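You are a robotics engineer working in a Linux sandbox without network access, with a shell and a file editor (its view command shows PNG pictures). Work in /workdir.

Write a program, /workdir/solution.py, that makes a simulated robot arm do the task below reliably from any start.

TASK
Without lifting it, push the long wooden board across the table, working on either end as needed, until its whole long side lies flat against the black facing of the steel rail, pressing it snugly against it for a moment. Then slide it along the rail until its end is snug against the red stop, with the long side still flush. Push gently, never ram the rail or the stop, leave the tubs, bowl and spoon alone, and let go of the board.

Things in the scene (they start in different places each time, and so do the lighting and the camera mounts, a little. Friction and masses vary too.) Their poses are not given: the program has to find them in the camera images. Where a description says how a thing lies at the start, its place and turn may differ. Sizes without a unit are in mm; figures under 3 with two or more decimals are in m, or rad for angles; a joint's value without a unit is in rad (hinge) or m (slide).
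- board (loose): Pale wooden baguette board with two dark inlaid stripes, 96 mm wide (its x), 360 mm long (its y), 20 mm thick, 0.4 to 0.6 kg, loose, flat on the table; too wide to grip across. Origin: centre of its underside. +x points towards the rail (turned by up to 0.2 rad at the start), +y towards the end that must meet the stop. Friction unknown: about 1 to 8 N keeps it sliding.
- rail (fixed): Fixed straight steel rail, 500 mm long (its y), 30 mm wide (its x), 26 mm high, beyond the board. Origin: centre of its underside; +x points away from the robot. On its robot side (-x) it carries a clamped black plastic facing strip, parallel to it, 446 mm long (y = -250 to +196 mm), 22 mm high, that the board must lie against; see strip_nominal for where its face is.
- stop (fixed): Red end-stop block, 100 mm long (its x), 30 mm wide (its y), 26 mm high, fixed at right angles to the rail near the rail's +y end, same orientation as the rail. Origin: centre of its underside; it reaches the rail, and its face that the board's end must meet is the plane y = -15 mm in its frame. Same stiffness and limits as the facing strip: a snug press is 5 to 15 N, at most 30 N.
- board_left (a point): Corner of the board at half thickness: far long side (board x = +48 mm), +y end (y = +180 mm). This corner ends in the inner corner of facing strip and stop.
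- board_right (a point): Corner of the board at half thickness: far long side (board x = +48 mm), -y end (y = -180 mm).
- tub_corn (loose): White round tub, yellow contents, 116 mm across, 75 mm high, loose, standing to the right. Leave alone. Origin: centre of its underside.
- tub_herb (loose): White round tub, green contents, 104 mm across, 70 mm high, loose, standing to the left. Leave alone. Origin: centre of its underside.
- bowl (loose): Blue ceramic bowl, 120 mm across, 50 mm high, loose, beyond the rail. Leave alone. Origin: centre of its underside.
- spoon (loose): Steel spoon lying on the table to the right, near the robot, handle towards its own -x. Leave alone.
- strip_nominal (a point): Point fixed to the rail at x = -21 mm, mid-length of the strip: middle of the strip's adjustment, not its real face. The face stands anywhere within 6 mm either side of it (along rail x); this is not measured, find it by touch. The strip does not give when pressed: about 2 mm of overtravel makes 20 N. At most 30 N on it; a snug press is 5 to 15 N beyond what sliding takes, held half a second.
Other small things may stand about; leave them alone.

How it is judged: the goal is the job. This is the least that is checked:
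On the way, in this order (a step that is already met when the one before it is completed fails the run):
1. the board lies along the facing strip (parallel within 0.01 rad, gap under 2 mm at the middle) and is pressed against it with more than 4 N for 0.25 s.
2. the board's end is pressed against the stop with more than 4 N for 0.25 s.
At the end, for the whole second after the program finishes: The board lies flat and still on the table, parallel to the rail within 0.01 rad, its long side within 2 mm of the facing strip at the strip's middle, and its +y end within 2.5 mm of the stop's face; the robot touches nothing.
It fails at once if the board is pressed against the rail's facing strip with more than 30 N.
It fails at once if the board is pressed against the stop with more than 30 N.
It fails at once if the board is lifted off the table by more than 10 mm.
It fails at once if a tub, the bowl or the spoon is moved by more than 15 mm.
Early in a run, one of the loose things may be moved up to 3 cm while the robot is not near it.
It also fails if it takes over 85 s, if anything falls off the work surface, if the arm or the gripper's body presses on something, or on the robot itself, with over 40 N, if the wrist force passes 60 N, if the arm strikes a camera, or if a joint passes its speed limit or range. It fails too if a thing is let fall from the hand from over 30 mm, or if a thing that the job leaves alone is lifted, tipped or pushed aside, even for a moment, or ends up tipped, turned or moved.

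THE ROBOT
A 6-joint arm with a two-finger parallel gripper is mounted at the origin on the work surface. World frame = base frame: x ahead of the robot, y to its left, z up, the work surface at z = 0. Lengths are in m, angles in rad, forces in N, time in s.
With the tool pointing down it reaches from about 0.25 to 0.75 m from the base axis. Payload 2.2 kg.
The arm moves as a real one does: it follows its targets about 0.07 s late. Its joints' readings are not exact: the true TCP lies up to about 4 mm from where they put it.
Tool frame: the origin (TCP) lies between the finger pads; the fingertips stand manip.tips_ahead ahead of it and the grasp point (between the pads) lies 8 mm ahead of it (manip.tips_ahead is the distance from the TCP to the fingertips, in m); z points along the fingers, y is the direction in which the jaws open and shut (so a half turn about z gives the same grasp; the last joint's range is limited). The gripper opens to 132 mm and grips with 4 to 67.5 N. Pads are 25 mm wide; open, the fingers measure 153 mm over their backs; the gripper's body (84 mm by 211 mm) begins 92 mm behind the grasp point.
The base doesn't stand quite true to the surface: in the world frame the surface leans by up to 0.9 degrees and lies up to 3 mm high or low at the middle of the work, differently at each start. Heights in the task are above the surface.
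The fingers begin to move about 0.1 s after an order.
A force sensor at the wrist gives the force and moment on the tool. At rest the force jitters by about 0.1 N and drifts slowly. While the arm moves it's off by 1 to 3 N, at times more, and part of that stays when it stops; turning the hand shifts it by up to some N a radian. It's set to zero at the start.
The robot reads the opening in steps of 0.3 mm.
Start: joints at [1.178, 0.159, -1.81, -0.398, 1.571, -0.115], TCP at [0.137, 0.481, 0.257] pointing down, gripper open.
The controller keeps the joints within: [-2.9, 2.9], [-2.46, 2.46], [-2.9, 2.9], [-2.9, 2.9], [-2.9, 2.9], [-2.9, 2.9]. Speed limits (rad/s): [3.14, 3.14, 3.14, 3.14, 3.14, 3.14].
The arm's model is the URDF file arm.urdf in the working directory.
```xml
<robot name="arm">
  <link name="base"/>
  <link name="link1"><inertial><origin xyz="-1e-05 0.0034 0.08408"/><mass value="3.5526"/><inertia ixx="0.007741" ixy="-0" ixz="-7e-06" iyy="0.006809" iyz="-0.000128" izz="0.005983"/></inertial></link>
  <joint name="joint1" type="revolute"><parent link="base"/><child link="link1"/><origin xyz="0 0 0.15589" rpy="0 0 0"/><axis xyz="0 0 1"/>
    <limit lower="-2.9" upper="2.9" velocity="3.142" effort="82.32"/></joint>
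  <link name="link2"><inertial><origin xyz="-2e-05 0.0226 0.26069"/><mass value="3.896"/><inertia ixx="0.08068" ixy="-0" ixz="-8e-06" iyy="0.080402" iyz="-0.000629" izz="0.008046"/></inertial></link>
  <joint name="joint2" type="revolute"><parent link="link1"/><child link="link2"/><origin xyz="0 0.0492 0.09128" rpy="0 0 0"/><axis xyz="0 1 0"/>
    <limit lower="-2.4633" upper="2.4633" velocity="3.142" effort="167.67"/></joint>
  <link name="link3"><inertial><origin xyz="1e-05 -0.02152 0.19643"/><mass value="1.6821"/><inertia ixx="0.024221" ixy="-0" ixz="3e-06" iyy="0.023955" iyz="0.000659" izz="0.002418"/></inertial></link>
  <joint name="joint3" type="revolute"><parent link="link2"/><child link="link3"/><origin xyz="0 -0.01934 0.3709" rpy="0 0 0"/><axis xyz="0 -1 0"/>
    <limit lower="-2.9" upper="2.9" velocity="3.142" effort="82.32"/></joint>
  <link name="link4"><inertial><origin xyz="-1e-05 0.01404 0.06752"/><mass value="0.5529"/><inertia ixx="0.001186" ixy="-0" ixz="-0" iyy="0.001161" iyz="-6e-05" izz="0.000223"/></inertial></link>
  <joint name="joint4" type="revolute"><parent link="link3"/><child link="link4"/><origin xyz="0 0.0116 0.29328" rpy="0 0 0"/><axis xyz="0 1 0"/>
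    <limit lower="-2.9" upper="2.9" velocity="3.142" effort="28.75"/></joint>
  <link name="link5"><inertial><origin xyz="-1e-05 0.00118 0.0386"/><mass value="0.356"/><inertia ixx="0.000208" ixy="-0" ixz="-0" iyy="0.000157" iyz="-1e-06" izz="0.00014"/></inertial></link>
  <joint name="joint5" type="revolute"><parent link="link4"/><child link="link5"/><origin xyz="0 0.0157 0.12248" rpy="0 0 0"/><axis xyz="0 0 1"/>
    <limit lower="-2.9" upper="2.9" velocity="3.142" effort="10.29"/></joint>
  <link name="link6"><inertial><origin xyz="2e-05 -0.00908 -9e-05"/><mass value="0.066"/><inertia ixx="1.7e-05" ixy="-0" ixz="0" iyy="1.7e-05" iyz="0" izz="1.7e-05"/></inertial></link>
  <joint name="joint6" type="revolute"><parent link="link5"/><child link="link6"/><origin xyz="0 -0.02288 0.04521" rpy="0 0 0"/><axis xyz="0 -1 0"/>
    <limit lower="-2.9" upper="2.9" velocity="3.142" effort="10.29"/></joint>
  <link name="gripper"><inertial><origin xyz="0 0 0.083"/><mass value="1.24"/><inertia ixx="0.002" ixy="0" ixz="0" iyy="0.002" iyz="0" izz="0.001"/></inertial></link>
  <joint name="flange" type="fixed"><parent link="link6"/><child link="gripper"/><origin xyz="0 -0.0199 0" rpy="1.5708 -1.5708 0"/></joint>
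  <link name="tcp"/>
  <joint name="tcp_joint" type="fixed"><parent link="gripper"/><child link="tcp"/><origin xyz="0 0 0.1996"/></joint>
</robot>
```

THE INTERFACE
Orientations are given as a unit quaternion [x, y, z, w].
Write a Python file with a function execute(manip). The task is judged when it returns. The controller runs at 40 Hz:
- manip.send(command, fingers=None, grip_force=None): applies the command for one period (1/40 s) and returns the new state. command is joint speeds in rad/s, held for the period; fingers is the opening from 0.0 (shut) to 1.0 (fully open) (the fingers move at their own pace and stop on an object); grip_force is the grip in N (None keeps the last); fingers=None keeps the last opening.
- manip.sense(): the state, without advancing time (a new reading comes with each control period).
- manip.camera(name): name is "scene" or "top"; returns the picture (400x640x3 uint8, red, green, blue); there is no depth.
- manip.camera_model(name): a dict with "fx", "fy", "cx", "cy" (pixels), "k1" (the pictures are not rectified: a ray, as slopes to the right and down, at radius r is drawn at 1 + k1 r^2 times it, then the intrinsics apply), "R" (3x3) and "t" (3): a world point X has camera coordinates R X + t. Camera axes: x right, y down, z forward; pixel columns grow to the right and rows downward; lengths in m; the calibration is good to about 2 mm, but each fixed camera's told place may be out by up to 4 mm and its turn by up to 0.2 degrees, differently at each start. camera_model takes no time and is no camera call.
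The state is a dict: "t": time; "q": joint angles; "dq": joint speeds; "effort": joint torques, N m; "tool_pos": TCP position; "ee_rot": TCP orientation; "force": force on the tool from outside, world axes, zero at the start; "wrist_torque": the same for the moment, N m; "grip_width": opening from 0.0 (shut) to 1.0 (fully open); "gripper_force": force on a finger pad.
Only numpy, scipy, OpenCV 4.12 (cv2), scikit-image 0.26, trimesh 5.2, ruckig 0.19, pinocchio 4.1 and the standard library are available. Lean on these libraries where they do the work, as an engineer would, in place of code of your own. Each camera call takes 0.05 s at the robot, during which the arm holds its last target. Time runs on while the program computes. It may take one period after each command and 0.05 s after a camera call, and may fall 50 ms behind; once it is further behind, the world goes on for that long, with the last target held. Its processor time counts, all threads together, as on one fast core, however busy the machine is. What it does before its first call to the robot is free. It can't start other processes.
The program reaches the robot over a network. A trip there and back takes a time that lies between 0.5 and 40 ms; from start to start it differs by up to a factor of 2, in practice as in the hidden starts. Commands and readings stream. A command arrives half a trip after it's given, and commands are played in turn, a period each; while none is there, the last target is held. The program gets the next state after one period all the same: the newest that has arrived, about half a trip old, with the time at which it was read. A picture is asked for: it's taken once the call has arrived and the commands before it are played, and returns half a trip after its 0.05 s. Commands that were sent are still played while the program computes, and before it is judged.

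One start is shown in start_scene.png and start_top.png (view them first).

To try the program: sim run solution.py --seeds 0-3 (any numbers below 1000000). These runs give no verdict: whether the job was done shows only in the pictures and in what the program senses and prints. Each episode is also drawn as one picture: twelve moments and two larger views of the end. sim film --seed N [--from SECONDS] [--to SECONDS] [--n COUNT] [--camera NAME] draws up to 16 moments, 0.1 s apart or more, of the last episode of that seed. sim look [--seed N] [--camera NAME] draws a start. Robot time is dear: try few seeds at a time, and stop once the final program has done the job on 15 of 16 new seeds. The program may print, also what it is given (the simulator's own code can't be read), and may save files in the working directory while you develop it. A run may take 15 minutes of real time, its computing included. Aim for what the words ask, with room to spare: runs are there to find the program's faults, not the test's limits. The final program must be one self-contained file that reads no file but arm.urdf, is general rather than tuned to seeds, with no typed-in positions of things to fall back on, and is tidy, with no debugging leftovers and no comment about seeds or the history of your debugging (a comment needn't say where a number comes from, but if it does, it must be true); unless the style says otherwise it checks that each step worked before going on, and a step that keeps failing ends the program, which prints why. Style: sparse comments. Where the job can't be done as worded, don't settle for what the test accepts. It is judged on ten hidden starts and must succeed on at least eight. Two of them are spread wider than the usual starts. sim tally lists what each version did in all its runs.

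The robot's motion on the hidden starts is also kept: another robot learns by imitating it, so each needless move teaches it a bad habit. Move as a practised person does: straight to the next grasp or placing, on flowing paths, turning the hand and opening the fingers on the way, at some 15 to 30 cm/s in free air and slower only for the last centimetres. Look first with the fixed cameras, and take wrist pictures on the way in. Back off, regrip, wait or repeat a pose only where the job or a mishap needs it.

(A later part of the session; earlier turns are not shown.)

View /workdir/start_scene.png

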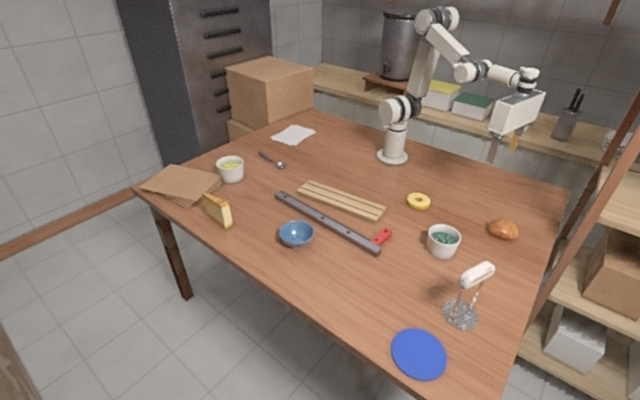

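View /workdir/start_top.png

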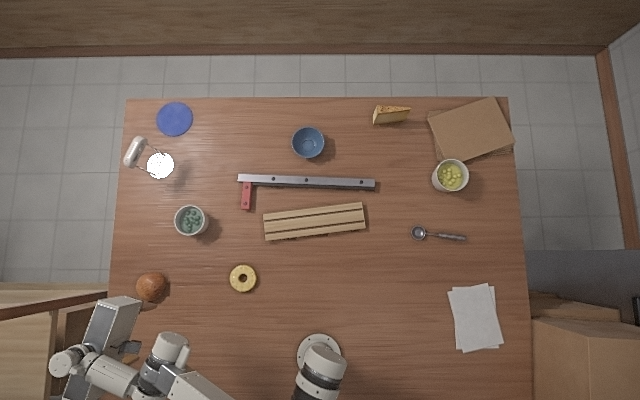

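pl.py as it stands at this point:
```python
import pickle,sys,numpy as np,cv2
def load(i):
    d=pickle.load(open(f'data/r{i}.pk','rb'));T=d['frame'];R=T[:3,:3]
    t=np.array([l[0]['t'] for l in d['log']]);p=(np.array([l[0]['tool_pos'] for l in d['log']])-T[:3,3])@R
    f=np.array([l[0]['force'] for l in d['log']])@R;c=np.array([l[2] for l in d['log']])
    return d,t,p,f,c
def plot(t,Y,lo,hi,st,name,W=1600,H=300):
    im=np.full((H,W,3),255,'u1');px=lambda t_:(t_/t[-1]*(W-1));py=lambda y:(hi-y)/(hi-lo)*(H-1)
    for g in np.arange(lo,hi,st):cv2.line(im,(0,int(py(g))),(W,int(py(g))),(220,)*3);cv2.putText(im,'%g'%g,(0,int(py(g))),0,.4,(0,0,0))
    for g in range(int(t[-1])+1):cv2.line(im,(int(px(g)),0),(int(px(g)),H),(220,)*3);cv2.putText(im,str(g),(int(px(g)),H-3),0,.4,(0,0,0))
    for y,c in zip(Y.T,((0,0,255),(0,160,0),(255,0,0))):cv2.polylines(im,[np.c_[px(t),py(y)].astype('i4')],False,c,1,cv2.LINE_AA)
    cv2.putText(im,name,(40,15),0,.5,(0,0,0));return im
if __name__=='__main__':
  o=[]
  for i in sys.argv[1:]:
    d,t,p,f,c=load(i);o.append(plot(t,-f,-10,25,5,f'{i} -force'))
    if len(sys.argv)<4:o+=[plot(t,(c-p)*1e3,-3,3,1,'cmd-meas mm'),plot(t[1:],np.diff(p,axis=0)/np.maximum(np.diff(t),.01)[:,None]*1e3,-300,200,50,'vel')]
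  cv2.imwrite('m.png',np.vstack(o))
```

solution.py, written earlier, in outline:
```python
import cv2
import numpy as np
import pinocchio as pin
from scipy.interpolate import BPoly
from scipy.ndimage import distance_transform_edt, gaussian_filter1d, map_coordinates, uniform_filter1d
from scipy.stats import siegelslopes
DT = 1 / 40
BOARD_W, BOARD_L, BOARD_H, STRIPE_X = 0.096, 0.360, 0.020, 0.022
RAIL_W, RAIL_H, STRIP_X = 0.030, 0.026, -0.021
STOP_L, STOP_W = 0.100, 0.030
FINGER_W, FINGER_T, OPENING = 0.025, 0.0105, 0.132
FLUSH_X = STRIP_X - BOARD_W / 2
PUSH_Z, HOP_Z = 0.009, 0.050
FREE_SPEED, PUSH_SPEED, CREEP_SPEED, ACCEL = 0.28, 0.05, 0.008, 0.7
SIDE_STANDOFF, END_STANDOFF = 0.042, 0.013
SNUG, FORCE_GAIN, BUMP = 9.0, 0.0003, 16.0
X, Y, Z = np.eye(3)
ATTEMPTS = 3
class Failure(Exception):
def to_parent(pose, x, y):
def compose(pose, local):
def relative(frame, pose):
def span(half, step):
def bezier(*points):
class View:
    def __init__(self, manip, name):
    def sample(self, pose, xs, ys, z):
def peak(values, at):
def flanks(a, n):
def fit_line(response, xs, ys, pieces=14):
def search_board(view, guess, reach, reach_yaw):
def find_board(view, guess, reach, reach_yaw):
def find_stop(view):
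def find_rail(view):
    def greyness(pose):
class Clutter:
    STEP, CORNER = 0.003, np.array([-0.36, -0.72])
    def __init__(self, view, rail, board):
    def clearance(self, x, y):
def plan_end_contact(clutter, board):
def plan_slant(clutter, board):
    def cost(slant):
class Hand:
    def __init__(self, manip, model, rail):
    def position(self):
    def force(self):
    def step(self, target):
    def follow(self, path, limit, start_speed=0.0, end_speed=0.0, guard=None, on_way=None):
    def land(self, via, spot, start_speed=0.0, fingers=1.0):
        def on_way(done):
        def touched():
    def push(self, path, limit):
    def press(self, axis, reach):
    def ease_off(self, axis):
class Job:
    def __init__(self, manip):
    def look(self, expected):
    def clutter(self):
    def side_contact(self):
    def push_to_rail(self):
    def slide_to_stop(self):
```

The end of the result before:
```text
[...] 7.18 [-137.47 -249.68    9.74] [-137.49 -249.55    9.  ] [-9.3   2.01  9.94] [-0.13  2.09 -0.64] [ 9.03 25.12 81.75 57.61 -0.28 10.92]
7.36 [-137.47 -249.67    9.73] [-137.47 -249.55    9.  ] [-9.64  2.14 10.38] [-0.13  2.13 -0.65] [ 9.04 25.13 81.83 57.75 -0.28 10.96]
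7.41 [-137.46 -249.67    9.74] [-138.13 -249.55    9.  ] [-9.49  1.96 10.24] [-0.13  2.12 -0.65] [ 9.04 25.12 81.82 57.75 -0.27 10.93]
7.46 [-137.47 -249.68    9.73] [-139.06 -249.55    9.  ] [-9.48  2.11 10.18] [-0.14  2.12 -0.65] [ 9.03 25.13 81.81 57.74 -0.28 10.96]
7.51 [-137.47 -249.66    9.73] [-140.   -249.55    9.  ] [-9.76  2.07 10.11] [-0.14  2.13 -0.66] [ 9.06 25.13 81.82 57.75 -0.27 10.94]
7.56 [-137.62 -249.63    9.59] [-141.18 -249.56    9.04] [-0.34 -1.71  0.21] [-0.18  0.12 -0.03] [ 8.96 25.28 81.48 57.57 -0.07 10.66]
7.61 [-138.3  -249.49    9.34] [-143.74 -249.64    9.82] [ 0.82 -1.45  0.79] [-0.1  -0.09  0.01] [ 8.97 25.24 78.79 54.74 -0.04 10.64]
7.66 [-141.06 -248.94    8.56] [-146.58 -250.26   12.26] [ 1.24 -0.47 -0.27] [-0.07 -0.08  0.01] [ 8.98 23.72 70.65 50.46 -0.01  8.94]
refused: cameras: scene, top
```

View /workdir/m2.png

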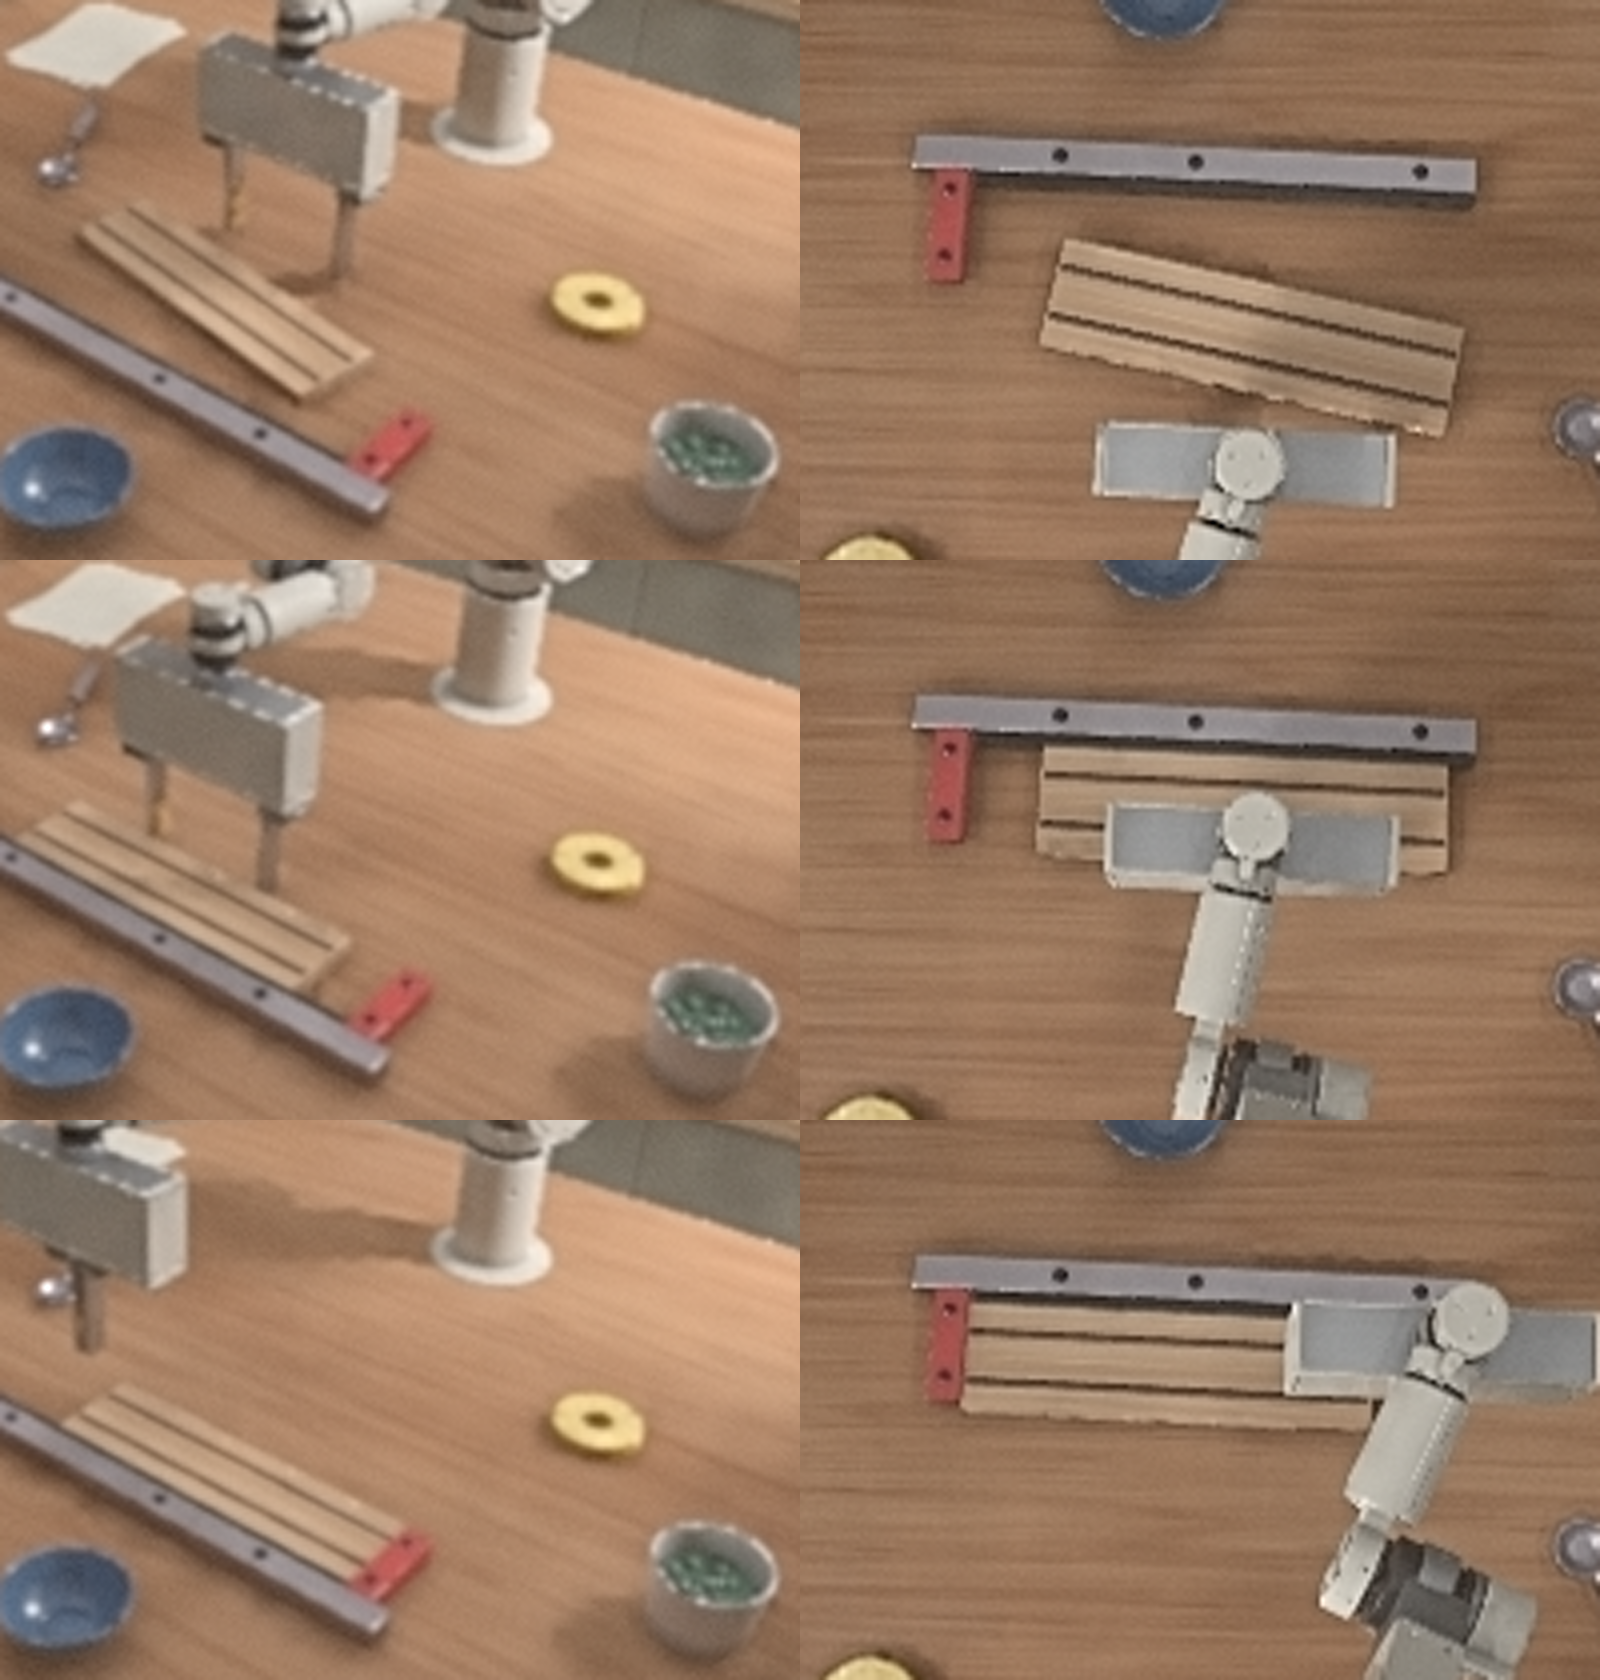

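```bash
cd /workdir; cat > ev.py <<'E'
import pickle,sys,numpy as np,cv2
import solution as S
from pl import load
class M:
    def __init__(s,im,m):s.im,s.m=im,m
    def camera(s,n):return s.im
    def camera_model(s,n):return s.m
def line(v,rail,y0,y1):
    xs=S.span(.022,.0005)+S.FLUSH_X+.022;ys=np.arange(y0,y1,.001)
    g=v.sample(rail,xs,ys,.02)[...,1];r=np.mean(S.flanks(g,16),0)-S.gaussian_filter1d(g,3,axis=0)
    ch,sup=S.fit_line(r[22:-22],xs[22:-22]-.022,ys+.2,16);return ch[0]*1e3,ch[2]*1e3,sup
crops=[]
for i in sys.argv[1:]:
    d,t,p,f,c=load(i);tops=[S.View(M(q[2],q[3]),'') for q in d['pics'] if q[1]=='top'];fin=S.View(M(*d['fin']['top']),'')
    rail=S.find_rail(tops[0])
    a=line(tops[2],rail,-.38,-.09);b=line(fin,rail,-.23,-.01)
    cl=[np.clip(np.exp(v.sample(rail,np.arange(.05,-.3,-.002),np.arange(.15,-.65,-.002),.02))-8,0,255).astype('u1') for v in(tops[0],tops[1],tops[2],fin)]
    crops.append(np.hstack(cl))
    print(i,'press x %.1f yaw %.1f sup %.1f'%a,'| final x %.1f yaw %.1f sup %.1f'%b, '| dx %.1f'%(b[0]-a[0]))
cv2.imwrite('m2.png',np.vstack(crops)[...,::-1])
E
python3 ev.py 0 6
```

```text
0 press x -72.5 yaw 0.6 sup 0.9 | final x -73.1 yaw -3.0 sup 1.0 | dx -0.7
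6 press x -75.0 yaw -3.7 sup 1.0 | final x -75.4 yaw -5.3 sup 1.0 | dx -0.4
```

```bash
cd /workdir; python3 - <<'E'
from pl import *
np.set_printoptions(precision=1,suppress=True,linewidth=200)
d,t,p,f,c=load(0)
for i in range(len(t)):
  if (7.3<t[i]<9.7 or t[i]>13.5) and i%3==0:print('%.2f'%t[i],p[i]*1e3,c[i]*1e3,f[i],'%.2f %.1f'%(d['log'][i][0]['grip_width'],d['log'][i][0]['gripper_force']))
E
```

```text
7.31 [-134.9 -226.8    9.6] [-135.3 -226.6    9. ] [-8.4 -1.9  5.8] 1.00 4.6
7.38 [-134.9 -226.8    9.6] [-136.7 -226.6    9. ] [-8.4 -2.2  5.9] 1.00 4.6
7.46 [-135.  -226.8    9.6] [-138.4 -226.6    9. ] [-3.5 -1.7  4.7] 1.00 2.2
7.53 [-136.3 -226.6    9.1] [-142.4 -226.9   10.9] [ 2.1 -0.4 -0.6] 1.00 0.0
7.61 [-142.1 -225.8    9.6] [-146.  -229.1   16.3] [ 0.1 -0.5 -2.5] 0.90 0.0
7.68 [-145.6 -227.1   16.2] [-147.6 -235.2   24.4] [-0.8  0.5 -0.7] 0.75 0.0
7.76 [-146.9 -233.6   25.8] [-147.1 -245.8   33.8] [0.8 0.7 1.5] 0.59 0.0
7.83 [-148.3 -244.6   34.2] [-144.4 -261.    43.2] [-0.2  1.2 -0.2] 0.43 0.0
7.91 [-145.3 -260.6   43.4] [-140.3 -279.5   51.4] [-0.1  1.6  1. ] 0.27 0.0
7.98 [-139.9 -279.7   51.9] [-135.4 -298.8   57.6] [-0.5 -1.   0.5] 0.11 0.0
8.06 [-134.4 -299.4   58.1] [-130.3 -318.4   62. ] [ 0.5 -0.2 -1.6] 0.02 0.0
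8.13 [-128.2 -319.5   64.9] [-124.8 -338.3   64.8] [ 0.2 -1.2  0.5] 0.00 0.0
8.21 [-121.8 -339.7   69.2] [-119.2 -358.3   65.9] [-1.   0.   1.4] 0.00 0.0
8.28 [-116.  -359.8   70.2] [-113.6 -378.3   64.8] [ 1.3 -0.4 -0. ] 0.00 0.0
8.36 [-110.1 -379.7   68.7] [-108.2 -397.    61.2] [ 0.6 -2.8  0.7] 0.00 0.0
8.43 [-104.7 -397.9   64.6] [-104.1 -411.5   55.2] [ 0.3 -2.7  0.7] 0.00 0.0
8.51 [-101.  -411.4   57.9] [-101.3 -421.2   47.5] [ 0.8 -0.5  0.6] 0.00 0.0
8.58 [-100.  -419.6   48.4] [ -99.6 -427.1   38.6] [ 0.9 -1.4 -1. ] 0.00 0.0
8.66 [ -98.9 -424.3   39. ] [ -98.8 -429.6   30.5] [ 1.  -2.5 -1. ] 0.00 0.0
8.73 [ -98.4 -426.6   30.6] [ -98.6 -430.6   24. ] [ 1.7 -0.6  0. ] 0.00 0.0
8.81 [ -98.2 -428.    23.7] [ -98.5 -431.    19. ] [ 0.9 -0.6 -0.8] 0.00 0.0
8.88 [ -98.1 -428.9   18.7] [ -98.4 -431.1   15.1] [ 0.6 -0.7 -0.8] 0.00 0.0
8.96 [ -97.9 -429.8   15. ] [ -98.4 -431.1   12. ] [ 0.5 -1.5 -0.2] 0.00 0.0
9.03 [ -97.9 -430.3   12.2] [ -98.4 -431.1   10.1] [ 0.7 -1.4  0.4] 0.00 0.0
9.11 [ -97.9 -430.7   10.5] [ -98.4 -431.1    9. ] [ 0.3 -1.1 -0.3] 0.00 0.0
9.18 [ -97.8 -430.9    9.8] [ -98.4 -429.2    9. ] [ 0.6 -0.6 -0.3] 0.00 0.0
9.26 [ -97.3 -431.2   10.3] [ -98.3 -425.5    9. ] [ 0.6 -0.8  0.2] 0.00 0.0
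9.33 [ -96.6 -429.9   10.4] [ -98.2 -421.8    9. ] [ 1.4 -1.3  0.3] 0.00 0.0
9.41 [ -97.4 -425.5    8.7] [ -98.2 -418.1    9. ] [ 0.2 -1.2  0.7] 0.00 0.0
9.48 [ -98.4 -420.3    7.1] [ -98.1 -414.4    9. ] [ 0.8 -0.9 -0.4] 0.00 0.0
9.56 [ -98.4 -415.6    7.4] [ -98.  -410.8    9. ] [-0.2 -5.7 -2.3] 0.00 1.7
9.63 [ -98.1 -411.4    8.1] [ -97.9 -407.1    9. ] [ 0.8 -2.1 -0.9] 0.00 0.5
13.53 [ -96.9 -371.4   10.1] [ -97.4 -369.3    9. ] [ 0.4 -9.6 -2.6] 0.00 4.5
13.61 [ -96.9 -371.4   10.1] [ -97.4 -370.8    9. ] [ 0.4 -9.5 -2.4] 0.00 4.5
13.68 [ -96.9 -371.4   10.1] [ -97.4 -373.     9.3] [ 0.6 -9.4 -2.5] 0.00 4.4
13.76 [ -97.1 -371.4   10.2] [ -97.4 -376.7   13.2] [ 1.6 -4.4 -3.2] 0.00 1.9
13.83 [ -98.4 -371.8   12.8] [ -97.4 -379.7   21.7] [-0.3 -0.6 -1.9] 0.00 0.0
13.91 [ -98.1 -374.1   22.4] [ -97.4 -381.8   34.4] [ 0.4 -1.7 -0.9] 0.00 0.0
13.98 [ -97.3 -376.1   36.5] [ -97.4 -382.8   48.4] [ 0.1 -1.   1.1] 0.00 0.0
14.06 [ -96.3 -377.2   51.3] [ -97.4 -383.1   58.9] [0.4 0.3 1.2] 0.00 0.0
14.13 [ -95.6 -377.7   62.2] [ -97.4 -383.2   65.7] [ 0.6 -0.6  0.8] 0.00 0.0
14.21 [ -95.6 -378.1   68.3] [ -97.4 -383.2   68.6] [ 0.9 -0.4  0.9] 0.00 0.0
```

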